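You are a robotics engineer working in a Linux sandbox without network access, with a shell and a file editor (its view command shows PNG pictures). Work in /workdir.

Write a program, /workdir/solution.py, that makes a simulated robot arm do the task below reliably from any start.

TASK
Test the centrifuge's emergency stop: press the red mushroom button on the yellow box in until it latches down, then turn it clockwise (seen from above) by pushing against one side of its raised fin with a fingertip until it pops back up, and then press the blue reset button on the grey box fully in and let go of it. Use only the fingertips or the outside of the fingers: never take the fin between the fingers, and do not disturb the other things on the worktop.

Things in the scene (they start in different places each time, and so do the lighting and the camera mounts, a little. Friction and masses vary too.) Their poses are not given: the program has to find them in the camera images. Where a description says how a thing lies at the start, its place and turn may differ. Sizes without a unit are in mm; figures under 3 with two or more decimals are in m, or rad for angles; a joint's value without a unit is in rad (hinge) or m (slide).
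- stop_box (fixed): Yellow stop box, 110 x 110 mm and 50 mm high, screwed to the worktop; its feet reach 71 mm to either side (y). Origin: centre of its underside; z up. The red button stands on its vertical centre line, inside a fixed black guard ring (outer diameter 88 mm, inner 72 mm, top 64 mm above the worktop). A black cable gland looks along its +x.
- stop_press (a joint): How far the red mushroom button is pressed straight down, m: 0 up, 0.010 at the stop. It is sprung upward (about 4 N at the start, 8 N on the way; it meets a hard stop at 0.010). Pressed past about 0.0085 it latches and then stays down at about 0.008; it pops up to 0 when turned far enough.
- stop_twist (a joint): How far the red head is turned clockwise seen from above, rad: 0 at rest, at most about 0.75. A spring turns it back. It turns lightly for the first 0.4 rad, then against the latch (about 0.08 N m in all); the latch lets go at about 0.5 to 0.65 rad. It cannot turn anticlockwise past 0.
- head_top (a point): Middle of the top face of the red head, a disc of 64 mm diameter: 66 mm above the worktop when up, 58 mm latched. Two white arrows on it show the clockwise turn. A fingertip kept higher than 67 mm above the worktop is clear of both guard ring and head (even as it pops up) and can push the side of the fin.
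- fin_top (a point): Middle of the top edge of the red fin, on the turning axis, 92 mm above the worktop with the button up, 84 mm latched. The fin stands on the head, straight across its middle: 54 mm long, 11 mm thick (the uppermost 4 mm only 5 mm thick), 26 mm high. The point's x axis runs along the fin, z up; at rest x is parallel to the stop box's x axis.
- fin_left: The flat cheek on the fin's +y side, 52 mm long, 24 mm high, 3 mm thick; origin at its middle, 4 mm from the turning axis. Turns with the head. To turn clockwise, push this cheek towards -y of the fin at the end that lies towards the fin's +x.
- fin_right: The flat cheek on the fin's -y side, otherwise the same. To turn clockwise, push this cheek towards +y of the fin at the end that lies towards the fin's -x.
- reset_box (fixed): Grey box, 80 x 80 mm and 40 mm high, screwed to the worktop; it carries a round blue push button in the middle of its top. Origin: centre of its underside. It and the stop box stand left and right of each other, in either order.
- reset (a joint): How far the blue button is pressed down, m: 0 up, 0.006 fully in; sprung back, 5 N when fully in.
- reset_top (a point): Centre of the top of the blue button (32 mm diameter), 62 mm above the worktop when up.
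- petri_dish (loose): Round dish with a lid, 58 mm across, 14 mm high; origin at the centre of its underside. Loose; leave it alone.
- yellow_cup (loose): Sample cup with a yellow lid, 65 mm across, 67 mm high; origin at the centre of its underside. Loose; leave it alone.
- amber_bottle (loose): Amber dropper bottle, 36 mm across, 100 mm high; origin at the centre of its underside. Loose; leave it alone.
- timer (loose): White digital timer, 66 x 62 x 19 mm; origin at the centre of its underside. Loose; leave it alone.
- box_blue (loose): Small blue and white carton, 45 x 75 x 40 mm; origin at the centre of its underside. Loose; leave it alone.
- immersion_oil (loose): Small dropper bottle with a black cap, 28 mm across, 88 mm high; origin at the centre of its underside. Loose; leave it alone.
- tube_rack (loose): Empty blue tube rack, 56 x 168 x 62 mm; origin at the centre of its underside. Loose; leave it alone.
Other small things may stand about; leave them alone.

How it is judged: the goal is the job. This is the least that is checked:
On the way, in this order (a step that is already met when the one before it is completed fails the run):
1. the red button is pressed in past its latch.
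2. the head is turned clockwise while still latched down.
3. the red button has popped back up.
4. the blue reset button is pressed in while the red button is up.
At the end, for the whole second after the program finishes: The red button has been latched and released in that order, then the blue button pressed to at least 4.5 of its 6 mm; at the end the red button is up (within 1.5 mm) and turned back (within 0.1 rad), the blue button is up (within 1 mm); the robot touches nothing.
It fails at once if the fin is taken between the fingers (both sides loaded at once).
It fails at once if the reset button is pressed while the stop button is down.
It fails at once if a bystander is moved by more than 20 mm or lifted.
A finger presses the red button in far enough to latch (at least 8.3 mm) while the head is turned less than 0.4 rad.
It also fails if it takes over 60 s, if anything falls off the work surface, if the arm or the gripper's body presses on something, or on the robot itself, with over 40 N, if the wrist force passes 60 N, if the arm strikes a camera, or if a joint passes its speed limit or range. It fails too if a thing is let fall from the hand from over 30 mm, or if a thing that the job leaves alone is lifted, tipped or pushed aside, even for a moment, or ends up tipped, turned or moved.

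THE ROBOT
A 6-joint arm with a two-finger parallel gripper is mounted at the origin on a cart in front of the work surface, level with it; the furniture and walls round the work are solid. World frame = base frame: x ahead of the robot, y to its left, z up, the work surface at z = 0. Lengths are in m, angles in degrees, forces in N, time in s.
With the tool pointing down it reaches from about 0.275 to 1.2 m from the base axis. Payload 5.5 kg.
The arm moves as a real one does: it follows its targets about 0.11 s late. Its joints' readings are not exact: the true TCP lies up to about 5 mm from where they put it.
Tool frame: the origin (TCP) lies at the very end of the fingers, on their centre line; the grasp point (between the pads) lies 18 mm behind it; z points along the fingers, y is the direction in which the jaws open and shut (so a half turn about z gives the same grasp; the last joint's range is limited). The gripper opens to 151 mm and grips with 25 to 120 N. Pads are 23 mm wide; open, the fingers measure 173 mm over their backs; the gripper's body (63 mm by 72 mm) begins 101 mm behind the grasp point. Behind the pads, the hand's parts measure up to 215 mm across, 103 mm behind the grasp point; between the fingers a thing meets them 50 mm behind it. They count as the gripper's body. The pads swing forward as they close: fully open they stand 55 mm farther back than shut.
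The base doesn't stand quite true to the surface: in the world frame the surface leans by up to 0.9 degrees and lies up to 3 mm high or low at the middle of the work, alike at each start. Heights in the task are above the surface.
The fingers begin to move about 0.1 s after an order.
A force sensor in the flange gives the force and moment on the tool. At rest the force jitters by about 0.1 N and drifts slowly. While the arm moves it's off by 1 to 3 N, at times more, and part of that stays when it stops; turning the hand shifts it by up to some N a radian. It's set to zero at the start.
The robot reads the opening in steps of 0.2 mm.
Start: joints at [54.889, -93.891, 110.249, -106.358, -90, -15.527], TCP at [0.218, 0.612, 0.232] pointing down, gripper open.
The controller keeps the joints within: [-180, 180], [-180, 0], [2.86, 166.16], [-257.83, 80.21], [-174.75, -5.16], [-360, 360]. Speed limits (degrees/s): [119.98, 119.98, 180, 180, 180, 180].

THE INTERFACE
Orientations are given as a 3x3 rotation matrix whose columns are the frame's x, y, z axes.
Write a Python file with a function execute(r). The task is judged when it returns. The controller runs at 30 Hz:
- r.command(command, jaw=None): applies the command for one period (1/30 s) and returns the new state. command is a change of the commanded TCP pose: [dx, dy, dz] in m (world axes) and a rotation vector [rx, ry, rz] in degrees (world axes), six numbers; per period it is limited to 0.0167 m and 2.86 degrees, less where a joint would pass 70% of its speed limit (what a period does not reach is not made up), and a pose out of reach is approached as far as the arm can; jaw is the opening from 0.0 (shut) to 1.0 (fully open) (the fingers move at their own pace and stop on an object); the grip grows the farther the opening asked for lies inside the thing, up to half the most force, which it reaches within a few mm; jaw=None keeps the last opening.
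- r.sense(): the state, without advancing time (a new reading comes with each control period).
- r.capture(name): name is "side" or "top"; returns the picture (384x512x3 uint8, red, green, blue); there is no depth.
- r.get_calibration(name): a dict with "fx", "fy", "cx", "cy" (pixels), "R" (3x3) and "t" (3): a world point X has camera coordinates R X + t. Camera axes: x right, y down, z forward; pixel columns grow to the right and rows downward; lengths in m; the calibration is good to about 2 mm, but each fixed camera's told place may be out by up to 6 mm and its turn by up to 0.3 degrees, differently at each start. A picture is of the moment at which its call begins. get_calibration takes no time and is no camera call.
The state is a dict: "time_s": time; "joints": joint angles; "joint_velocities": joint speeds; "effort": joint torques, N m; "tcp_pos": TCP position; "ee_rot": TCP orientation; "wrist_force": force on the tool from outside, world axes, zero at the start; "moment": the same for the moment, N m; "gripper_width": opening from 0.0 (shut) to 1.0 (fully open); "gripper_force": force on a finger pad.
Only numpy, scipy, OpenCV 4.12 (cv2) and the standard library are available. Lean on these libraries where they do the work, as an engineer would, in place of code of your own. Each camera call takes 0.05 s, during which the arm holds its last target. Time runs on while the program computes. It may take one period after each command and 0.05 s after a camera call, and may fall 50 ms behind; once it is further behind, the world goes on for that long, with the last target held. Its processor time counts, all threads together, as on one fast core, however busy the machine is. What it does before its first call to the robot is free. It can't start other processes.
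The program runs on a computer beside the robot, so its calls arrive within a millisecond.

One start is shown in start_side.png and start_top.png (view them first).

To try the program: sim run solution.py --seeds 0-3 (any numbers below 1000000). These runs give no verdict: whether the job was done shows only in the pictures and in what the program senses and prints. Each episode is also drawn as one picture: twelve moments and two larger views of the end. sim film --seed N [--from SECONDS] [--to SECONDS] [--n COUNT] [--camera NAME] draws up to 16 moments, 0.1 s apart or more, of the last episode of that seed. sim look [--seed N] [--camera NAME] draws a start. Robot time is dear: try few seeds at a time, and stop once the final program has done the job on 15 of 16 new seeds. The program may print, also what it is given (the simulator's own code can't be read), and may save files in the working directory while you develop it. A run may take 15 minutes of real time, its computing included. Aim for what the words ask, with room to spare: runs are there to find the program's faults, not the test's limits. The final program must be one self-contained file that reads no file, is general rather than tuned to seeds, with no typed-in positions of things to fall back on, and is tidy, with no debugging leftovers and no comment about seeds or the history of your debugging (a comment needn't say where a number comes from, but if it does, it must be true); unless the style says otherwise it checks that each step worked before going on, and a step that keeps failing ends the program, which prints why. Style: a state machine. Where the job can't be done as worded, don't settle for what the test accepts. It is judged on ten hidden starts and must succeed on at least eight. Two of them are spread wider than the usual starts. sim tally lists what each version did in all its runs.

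View /workdir/start_side.png

View /workdir/start_top.png

```bash
cd /workdir; ls -la; sim --help; sim run --help; sim look --help; sim film --help; nproc; python3 -c "import cv2,scipy;print(cv2.__version__)"
```

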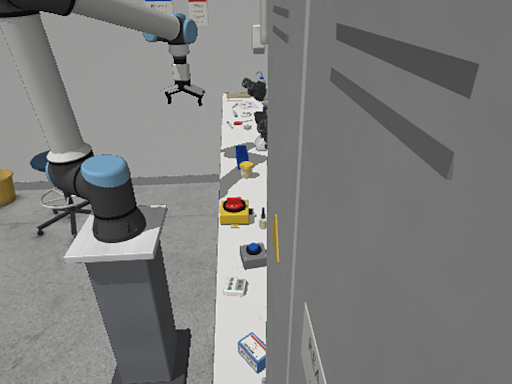

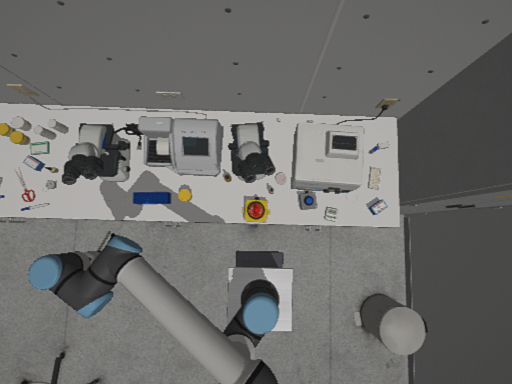

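```text
total 516
drwxr-xr-x  3 agent agent   4096 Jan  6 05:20 .
drwxr-xr-x 23 root  root    4096 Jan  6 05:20 ..
drwxr-xr-x  2 agent agent   4096 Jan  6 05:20 pics
-rw-r--r--  1 agent agent 252829 Jan  1  1970 start_side.png
-rw-r--r--  1 agent agent 259167 Jan  1  1970 start_top.png
usage: sim [-h] {run,look,film,tally} ...

positional arguments:
  {run,look,film,tally}

options:
  -h, --help            show this help message and exit
usage: sim run [-h] [--seeds SEEDS] [--film] program

positional arguments:
  program

options:
  -h, --help     show this help message and exit
  --seeds SEEDS
  --film
usage: sim look [-h] [--seed SEED] [--camera CAMERA]

options:
  -h, --help       show this help message and exit
  --seed SEED
  --camera CAMERA
usage: sim film [-h] [--seed SEED] [--from START] [--to STOP] [--n N]
                [--camera CAMERA]

options:
  -h, --help       show this help message and exit
  --seed SEED
  --from START
  --to STOP
  --n N
  --camera CAMERA
4
4.12.0
```

```bash
cd /workdir; python3 -c "
import cv2,numpy as np
t=cv2.imread('start_top.png');s=cv2.imread('start_side.png')
a=cv2.resize(t[150:240,215:345],None,fx=9,fy=9,interpolation=cv2.INTER_CUBIC)
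b=cv2.resize(s[180:280,200:290],None,fx=8.1,fy=8.1,interpolation=cv2.INTER_CUBIC)
cv2.imwrite('z.png',np.hstack([a,b]))"; sim look --seed 1; sim look --seed 2 --camera top; ls pics
```

View /workdir/z.png

```text
picture: /workdir/pics/look_1.png
picture: /workdir/pics/look_2.png
look_1.png
look_2.png
```

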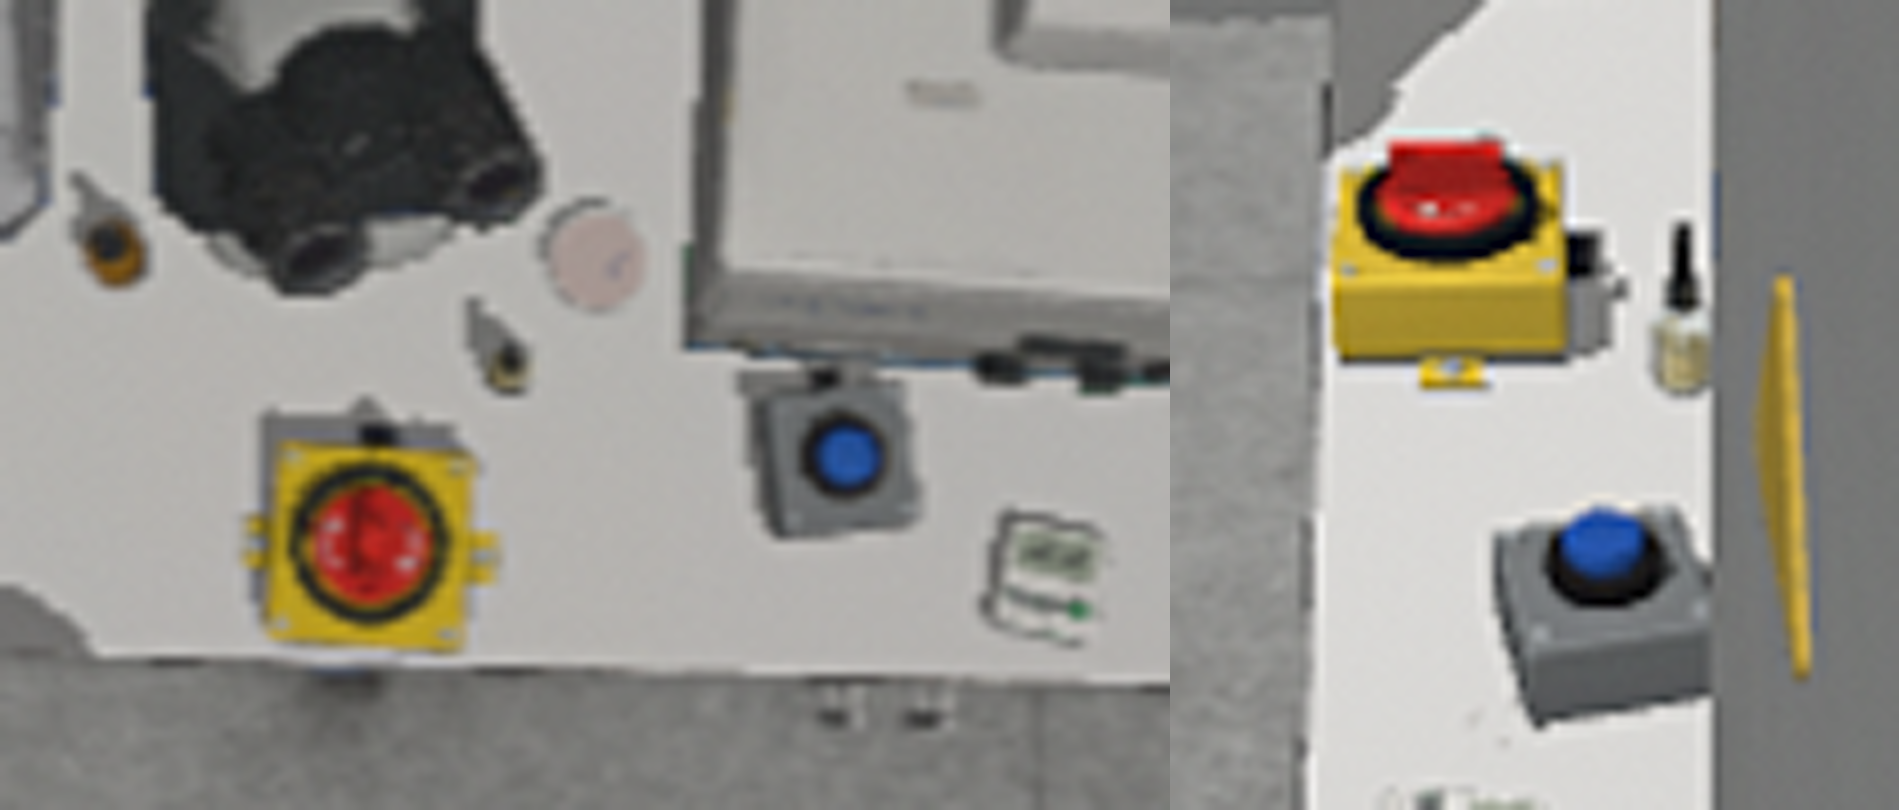

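```bash
cd /workdir; mkdir -p data; cat > grab.py <<'E'
import numpy as np, pickle, time, os
def execute(r):
    d={n:(r.capture(n),r.get_calibration(n)) for n in("top","side")}
    d['s']=r.sense()
    k=len(os.listdir('/workdir/data'))
    pickle.dump(d,open(f'/workdir/data/{time.time_ns()}.pkl','wb'))
    for n in("top","side"):
        c=d[n][1];R=np.array(c['R']);print(n,c['fx'],c['cx'],c['cy'],(-R.T@np.array(c['t'])).round(3),R[2].round(3))
    print(d['s'])
E
sim run grab.py --seeds 0-7; ls data pics
```

View /workdir/pics/look_1.png

```text
seed 0: ran (1.4 s)
  peaks (forces smoothed over 0.04 s; joint_speed as a share of its limit): {'wrist_N': 0.03, 'joint_speed': 0.0}
  printed:
    top 303.91847115190615 265.11446362746705 188.56186650348317 [0.344 0.03  1.546] [ 0.127 -0.005 -0.992]
    side 357.267214440673 255.13737730245015 193.82520055017372 [ 0.405 -1.144  0.757] [ 0.081  0.858 -0.508]
    {'time_s': 0.1, 'joints': array([  54.88926829,  -93.89044527,  110.24849009, -106.35812942,
            -90.00021171,  -15.52715916]), 'joint_velocities': array([ 0.11129077, -0.06909248,  0.02035428,  0.03366462, -0.01576522,
            0.25954011]), 'effort': array([ 3.88104397e-01, -4.05711372e+01, -4.71435769e+01, -4.50048219e+00,
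            3.59904503e-02,  7.55034896e-03]), 'tcp_pos': array([0.21788101, 0.61241266, 0.23200976]), 'ee_rot': array([[ 3.35181456e-01,  9.42153592e-01,  3.87187557e-06],
           [ 9.42153592e-01, -3.35181456e-01, -9.17329819e-07],
           [ 4.33515307e-07,  3.95537342e-06, -1.00000000e+00]]), 'wrist_force': array([-0.0015858 , -0.08590626,  0.03762965]), 'moment': array([-0.00067585,  0.00310141, -0.00653341]), 'gripper_force': 0.0, 'gripper_width': 0.9994827586206897}
seed 1: ran (1.4 s)
  peaks (forces smoothed over 0.04 s; joint_speed as a share of its limit): {'wrist_N': 0.03, 'joint_speed': 0.0}
  printed:
    top 303.91847115190615 265.11446362746705 188.56186650348317 [0.344 0.019 1.541] [ 0.105 -0.009 -0.994]
    side 357.267214440673 255.13737730245015 193.82520055017372 [ 0.422 -1.139  0.78 ] [ 0.069  0.842 -0.535]
    {'time_s': 0.1, 'joints': array([  54.88945053,  -93.89043514,  110.24883336, -106.35828095,
            -90.00004583,  -15.52747608]), 'joint_velocities': array([ 0.01619204, -0.00388582,  0.05682801,  0.10430667,  0.04028976,
           -0.01763534]), 'effort': array([ 4.16697196e-01, -4.05622267e+01, -4.71485036e+01, -4.49790204e+00,
            5.61987816e-02,  1.09527305e-02]), 'tcp_pos': array([0.21787679, 0.61241215, 0.23200597]), 'ee_rot': array([[ 3.35173248e-01,  9.42156512e-01, -5.22906620e-07],
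           [ 9.42156512e-01, -3.35173248e-01, -2.13445468e-06],
           [-2.18625468e-06,  2.22752228e-07, -1.00000000e+00]]), 'wrist_force': array([ 0.16768608, -0.00938631,  0.03213638]), 'moment': array([ 0.00941317,  0.00954776, -0.00499004]), 'gripper_force': 0.0, 'gripper_width': 0.9994827586206897}
seed 2: ran (1.4 s)
  peaks (forces smoothed over 0.04 s; joint_speed as a share of its limit): {'wrist_N': 0.03, 'joint_speed': 0.0}
  printed:
    top 303.91847115190615 265.11446362746705 188.56186650348317 [0.33  0.012 1.57 ] [ 0.124 -0.001 -0.992]
    side 357.267214440673 255.13737730245015 193.82520055017372 [ 0.427 -1.144  0.775] [ 0.076  0.861 -0.503]
    {'time_s': 0.1, 'joints': array([  54.88925674,  -93.89055013,  110.24857233, -106.35850979,
            -90.00018519,  -15.52698257]), 'joint_velocities': array([-0.16878304,  0.16662637, -0.1171129 , -0.09229265, -0.1651837 ,
           -0.09143322]), 'effort': array([ 4.27885432e-01, -4.05789837e+01, -4.71360218e+01, -4.49579510e+00,
            3.69827305e-02,  1.54373768e-02]), 'tcp_pos': array([0.21788199, 0.61241416, 0.23201075]), 'ee_rot': array([[ 3.35184549e-01,  9.42152492e-01,  7.53868560e-06],
           [ 9.42152492e-01, -3.35184550e-01,  5.10257882e-06],
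           [ 7.33425829e-06,  5.39228583e-06, -1.00000000e+00]]), 'wrist_force': array([ 0.05673654, -0.0372917 , -0.1569397 ]), 'moment': array([ 0.00931079, -0.00840901,  0.00186802]), 'gripper_force': 0.0, 'gripper_width': 0.9994827586206897}
seed 3: ran (1.4 s)
  peaks (forces smoothed over 0.04 s; joint_speed as a share of its limit): {'wrist_N': 0.03, 'joint_speed': 0.0}
  printed:
    top 303.91847115190615 265.11446362746705 188.56186650348317 [0.345 0.012 1.565] [ 0.112 -0.002 -0.994]
    side 357.267214440673 255.13737730245015 193.82520055017372 [ 0.404 -1.146  0.772] [ 0.091  0.85  -0.518]
    {'time_s': 0.1, 'joints': array([  54.88928206,  -93.89057178,  110.24860996, -106.35823976,
            -90.00038662,  -15.52694988]), 'joint_velocities': array([ 0.05182732, -0.10646998, -0.00830917,  0.14886866,  0.0089447 ,
            0.08445374]), 'effort': array([ 4.05920899e-01, -4.05561290e+01, -4.71364088e+01, -4.47992630e+00,
            4.04532692e-02, -1.50348272e-02]), 'tcp_pos': array([0.21788156, 0.61241159, 0.23200998]), 'ee_rot': array([[ 3.35184671e-01,  9.42152449e-01,  7.54364884e-06],
           [ 9.42152449e-01, -3.35184671e-01, -1.00292163e-06],
           [ 1.58361038e-06,  7.44343119e-06, -1.00000000e+00]]), 'wrist_force': array([-0.08037254,  0.00483233, -0.05655538]), 'moment': array([ 0.01168054, -0.00234325, -0.0125001 ]), 'gripper_force': 0.0, 'gripper_width': 0.9994827586206897}
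seed 4: ran (1.4 s)
  peaks (forces smoothed over 0.04 s; joint_speed as a share of its limit): {'wrist_N': 0.03, 'joint_speed': 0.0}
  printed:
    top 303.91847115190615 265.11446362746705 188.56186650348317 [0.346 0.018 1.538] [ 0.128 -0.011 -0.992]
    side 357.267214440673 255.13737730245015 193.82520055017372 [ 0.411 -1.137  0.781] [ 0.087  0.851 -0.519]
    {'time_s': 0.1, 'joints': array([  54.88935918,  -93.8905757 ,  110.24856445, -106.35797492,
            -90.00008907,  -15.52683186]), 'joint_velocities': array([ 0.16241098, -0.11162196,  0.09077894,  0.04039253,  0.08422652,
           -0.13872244]), 'effort': array([ 4.15659880e-01, -4.05718235e+01, -4.71344854e+01, -4.50275499e+00,
            2.69916999e-02, -5.65617962e-03]), 'tcp_pos': array([0.21787823, 0.61241193, 0.23201   ]), 'ee_rot': array([[ 3.35185343e-01,  9.42152209e-01,  1.13278917e-06],
           [ 9.42152209e-01, -3.35185343e-01, -1.09161440e-06],
           [-6.48772587e-07,  1.43315297e-06, -1.00000000e+00]]), 'wrist_force': array([-0.07412917, -0.01552629, -0.02404566]), 'moment': array([ 7.25393485e-03, -7.43515777e-03, -3.33926146e-05]), 'gripper_force': 0.0, 'gripper_width': 0.9994827586206897}
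seed 5: ran (1.4 s)
  peaks (forces smoothed over 0.04 s; joint_speed as a share of its limit): {'wrist_N': 0.03, 'joint_speed': 0.0}
  printed:
    top 303.91847115190615 265.11446362746705 188.56186650348317 [0.32  0.018 1.568] [ 0.134 -0.007 -0.991]
    side 357.267214440673 255.13737730245015 193.82520055017372 [ 0.433 -1.149  0.766] [ 0.057  0.861 -0.505]
    {'time_s': 0.1, 'joints': array([  54.88914578,  -93.89031147,  110.24850681, -106.35815405,
            -90.0001098 ,  -15.52694958]), 'joint_velocities': array([-0.01415562, -0.14030122,  0.02787414, -0.04940514,  0.16873928,
            0.04955504]), 'effort': array([ 4.26566767e-01, -4.05449757e+01, -4.71262027e+01, -4.49629775e+00,
            1.85980300e-02, -8.78703059e-04]), 'tcp_pos': array([0.21788181, 0.61241271, 0.23200816]), 'ee_rot': array([[ 3.35186917e-01,  9.42151650e-01,  1.15310988e-06],
           [ 9.42151650e-01, -3.35186917e-01, -1.69174697e-06],
           [-1.20737485e-06,  1.65345583e-06, -1.00000000e+00]]), 'wrist_force': array([ 0.05684065,  0.06596955, -0.07463973]), 'moment': array([-0.00499594, -0.00504713,  0.01144499]), 'gripper_force': 0.0, 'gripper_width': 0.9994827586206897}
seed 6: ran (1.4 s)
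  peaks (forces smoothed over 0.04 s; joint_speed as a share of its limit): {'wrist_N': 0.03, 'joint_speed': 0.0}
  printed:
    top 303.91847115190615 265.11446362746705 188.56186650348317 [ 3.280e-01 -1.000e-03  1.569e+00] [ 0.121  0.    -0.993]
    side 357.267214440673 255.13737730245015 193.82520055017372 [ 0.407 -1.149  0.781] [ 0.083  0.853 -0.515]
    {'time_s': 0.1, 'joints': array([  54.88926664,  -93.89069234,  110.24891924, -106.35827436,
            -90.00019517,  -15.52759537]), 'joint_velocities': array([ 0.05892935,  0.20452552, -0.0872965 ,  0.0613906 ,  0.1912391 ,
            0.00629187]), 'effort': array([ 4.04116008e-01, -4.05611368e+01, -4.71545697e+01, -4.48552543e+00,
            2.80425295e-02,  6.79226423e-03]), 'tcp_pos': array([0.21787897, 0.61240993, 0.23200776]), 'ee_rot': array([[ 3.35174310e-01,  9.42156135e-01,  3.26297412e-06],
           [ 9.42156135e-01, -3.35174310e-01, -1.28166341e-06],
           [-1.13861943e-07,  3.50381173e-06, -1.00000000e+00]]), 'wrist_force': array([-0.04494957, -0.09035417,  0.06068807]), 'moment': array([-0.00374099, -0.00558569,  0.0040892 ]), 'gripper_force': 0.0, 'gripper_width': 0.9994827586206897}
seed 7: ran (1.4 s)
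  peaks (forces smoothed over 0.04 s; joint_speed as a share of its limit): {'wrist_N': 0.03, 'joint_speed': 0.0}
  printed:
    top 303.91847115190615 265.11446362746705 188.56186650348317 [0.345 0.028 1.538] [ 0.112 -0.027 -0.993]
    side 357.267214440673 255.13737730245015 193.82520055017372 [ 0.407 -1.163  0.751] [ 0.078  0.865 -0.495]
    {'time_s': 0.1, 'joints': array([  54.88960111,  -93.8908067 ,  110.24833555, -106.3579735 ,
            -90.00037593,  -15.52721444]), 'joint_velocities': array([ 0.08577208, -0.00494343, -0.00290384, -0.16125303, -0.10970089,
            0.00487211]), 'effort': array([ 4.09098360e-01, -4.05733469e+01, -4.71450249e+01, -4.49233309e+00,
            1.95456532e-02,  7.23451653e-03]), 'tcp_pos': array([0.21787845, 0.61241335, 0.23201519]), 'ee_rot': array([[ 3.35175074e-01,  9.42155863e-01,  9.83101499e-06],
           [ 9.42155863e-01, -3.35175074e-01,  2.57491117e-06],
           [ 5.72107884e-06,  8.39930237e-06, -1.00000000e+00]]), 'wrist_force': array([ 0.10749448, -0.04485712, -0.08590175]), 'moment': array([0.00569547, 0.00532899, 0.00655347]), 'gripper_force': 0.0, 'gripper_width': 0.9994827586206897}
8 run
data:
1799212894952902557.pkl
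1799212895339690794.pkl
1799212896404283141.pkl
1799212896808772987.pkl
1799212900533138625.pkl
1799212900820192688.pkl
1799212901319919698.pkl
1799212902192955646.pkl

pics:
look_1.png
look_2.png
```

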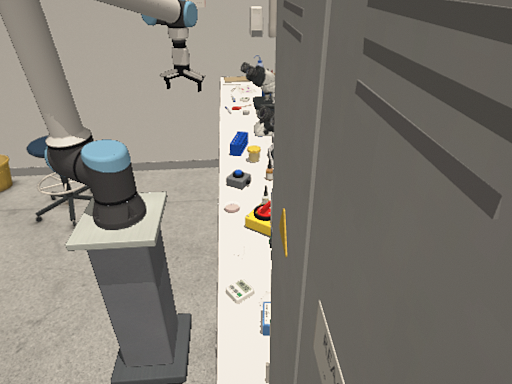

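```bash
cd /workdir; cat > mont.py <<'E'
import pickle,glob,cv2,numpy as np
rows=[];S=[]
for f in sorted(glob.glob('data/*.pkl')):
    d=pickle.load(open(f,'rb'))
    rows.append(cv2.resize(d['top'][0][135:240,165:365,::-1],None,fx=4.5,fy=4.5,interpolation=cv2.INTER_CUBIC))
    S.append(cv2.resize(d['side'][0][130:290,200:300,::-1],None,fx=4.5,fy=4.5,interpolation=cv2.INTER_CUBIC))
cv2.imwrite('z.png',np.vstack([np.hstack(rows[i:i+2]) for i in range(0,8,2)]))
cv2.imwrite('z2.png',np.vstack([np.hstack(S[i:i+4]) for i in range(0,8,4)]))
E
python3 mont.py
```

View /workdir/z.png

View /workdir/z2.png

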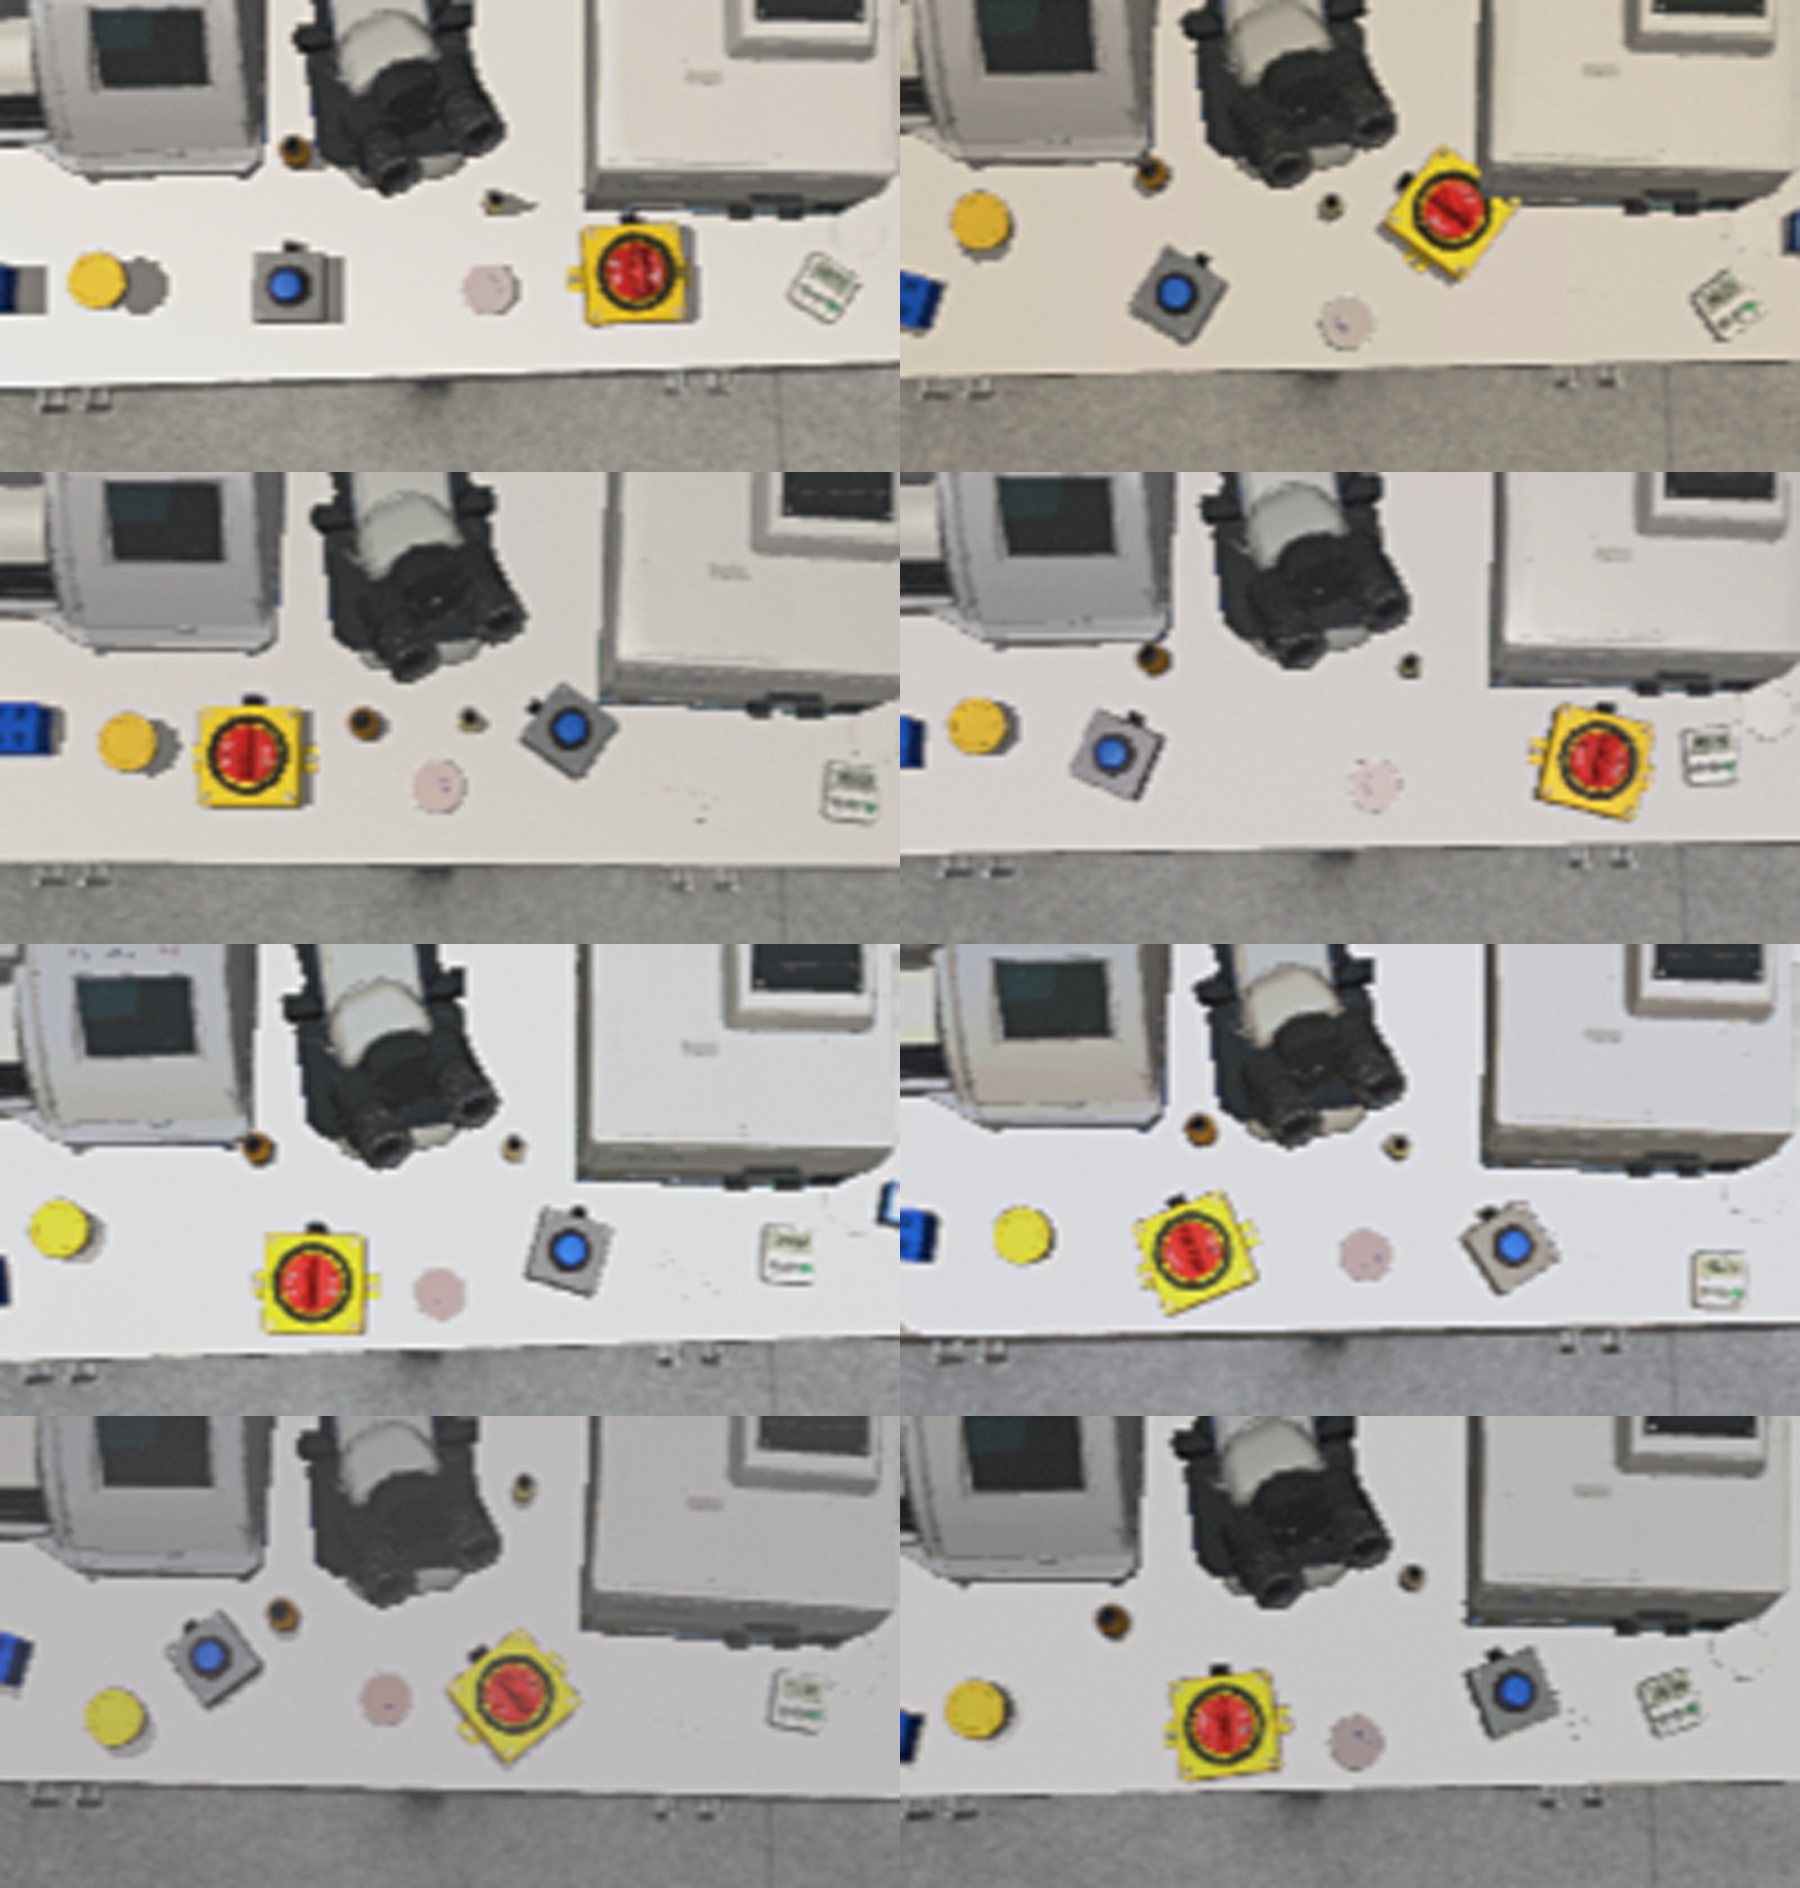

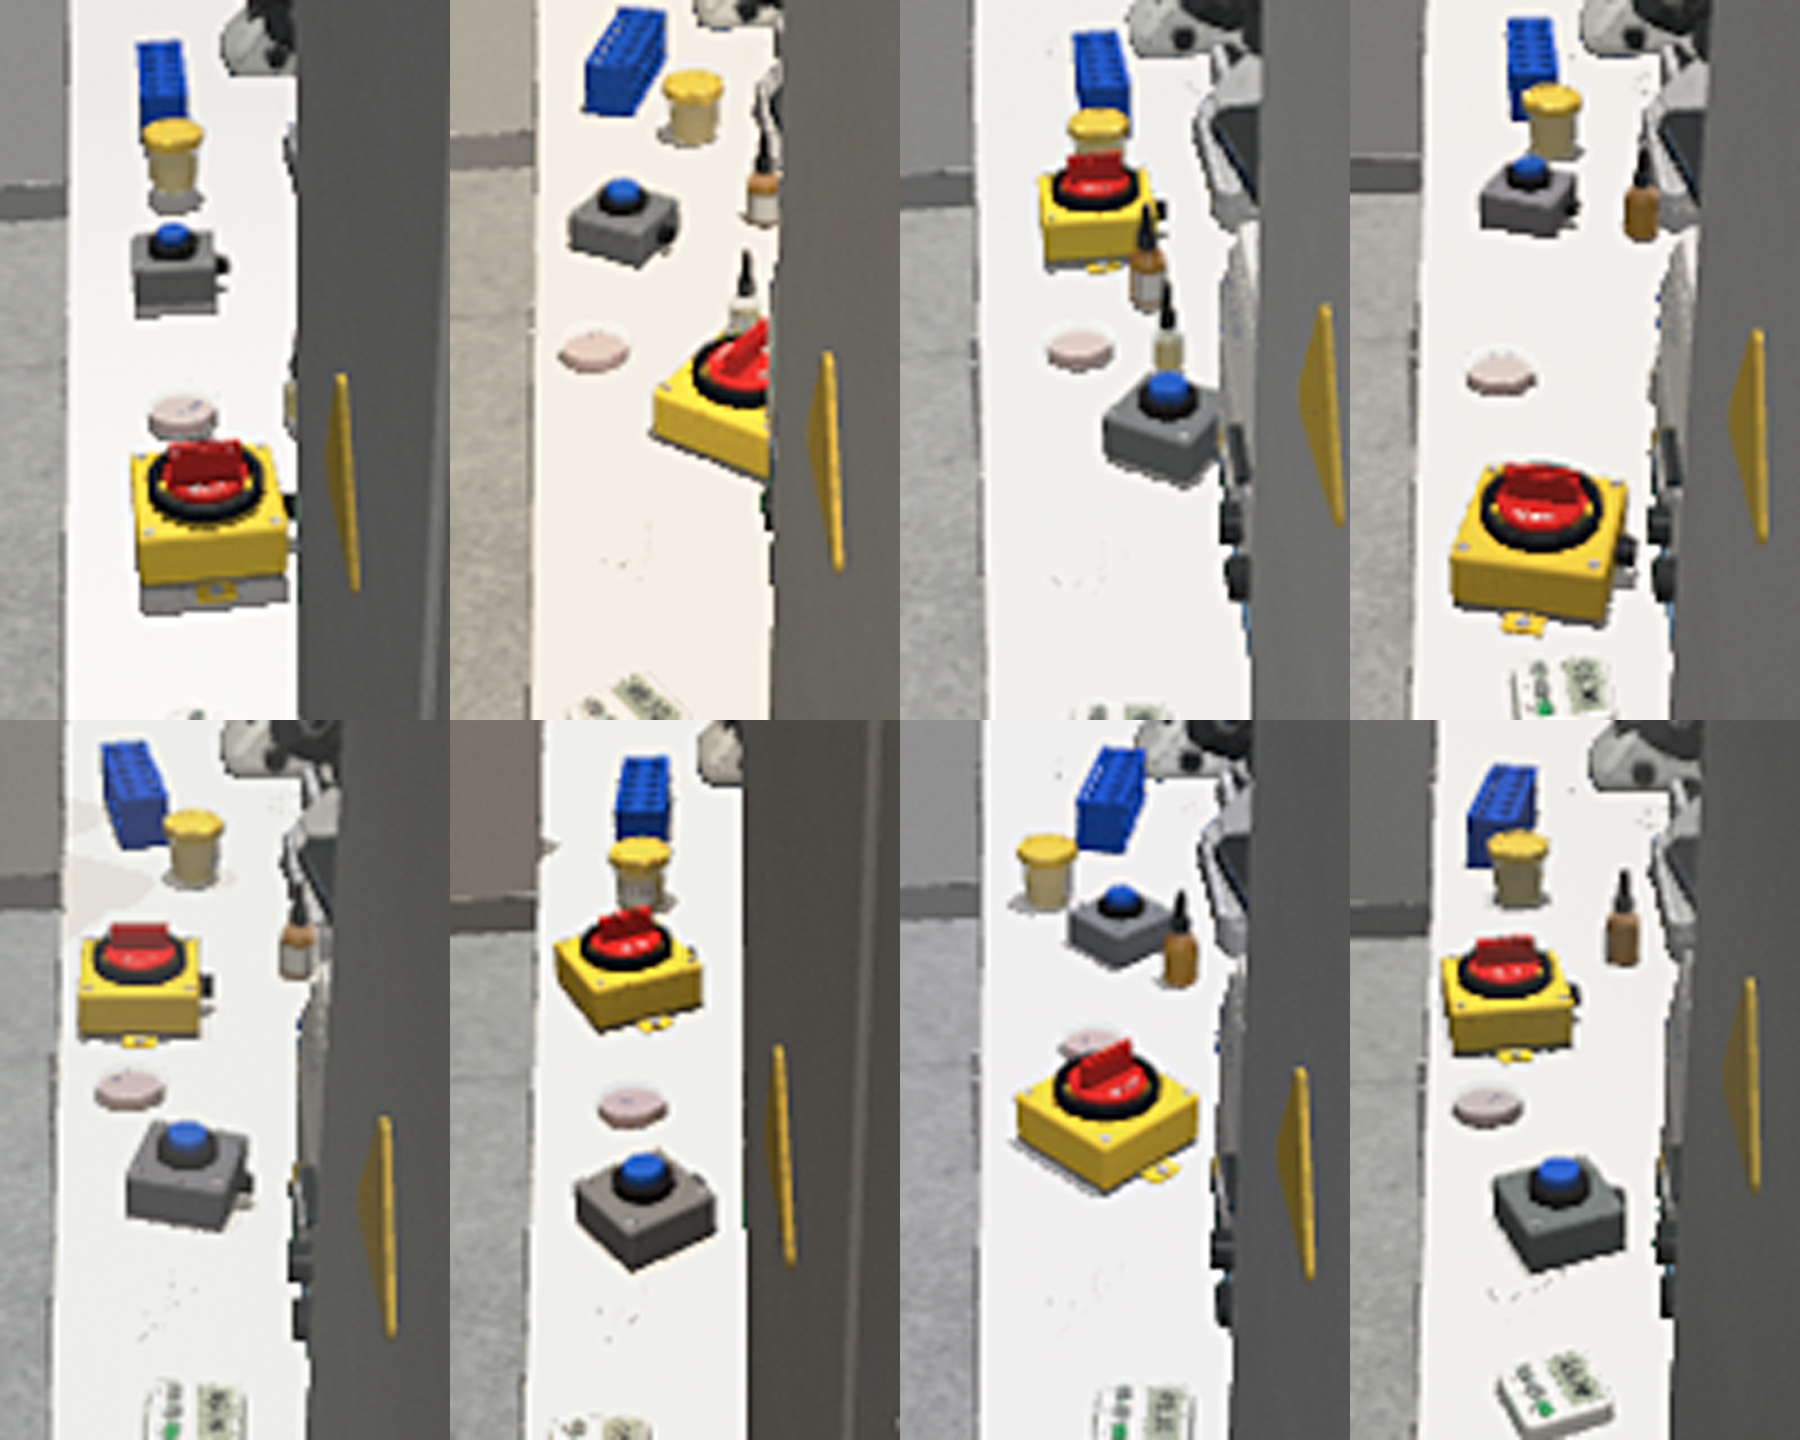

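```bash
cd /workdir; sim film --seed 1 --n 1; sim film --seed 1 --n 1 --camera x; sim look --camera x; ls pics; cat > geo.py <<'E'
import pickle,glob,cv2,numpy as np
D=[pickle.load(open(f,'rb')) for f in sorted(glob.glob('data/*.pkl'))]
def proj(c,X):
    p=np.asarray(X)@np.array(c['R']).T+c['t'];return np.stack([c['fx']*p[...,0]/p[...,2]+c['cx'],c['fy']*p[...,1]/p[...,2]+c['cy']],-1)
def back(c,uv,z):
    R=np.array(c['R']);o=-R.T@c['t'];d=R.T@[(uv[0]-c['cx'])/c['fx'],(uv[1]-c['cy'])/c['fy'],1];return o+d*(z-o[2])/d[2]
if __name__=='__main__':
  im,c=D[2]['side'];k=7
  a=cv2.resize(im[50:280,200:300,::-1],None,fx=k,fy=k,interpolation=cv2.INTER_CUBIC)
  im,c=D[2]['top']
  b=cv2.resize(im[60:290,120:400,::-1][:, 40:260],None,fx=k,fy=k,interpolation=cv2.INTER_CUBIC)
  cv2.imwrite('z.png',np.hstack([a,b]))
E
python3 geo.py
```

View /workdir/z.png

```text
picture: /workdir/pics/part_0_1.png
look_1.png
look_2.png
part_0_1.png
refused: cameras: side, top
refused: cameras: side, top
```

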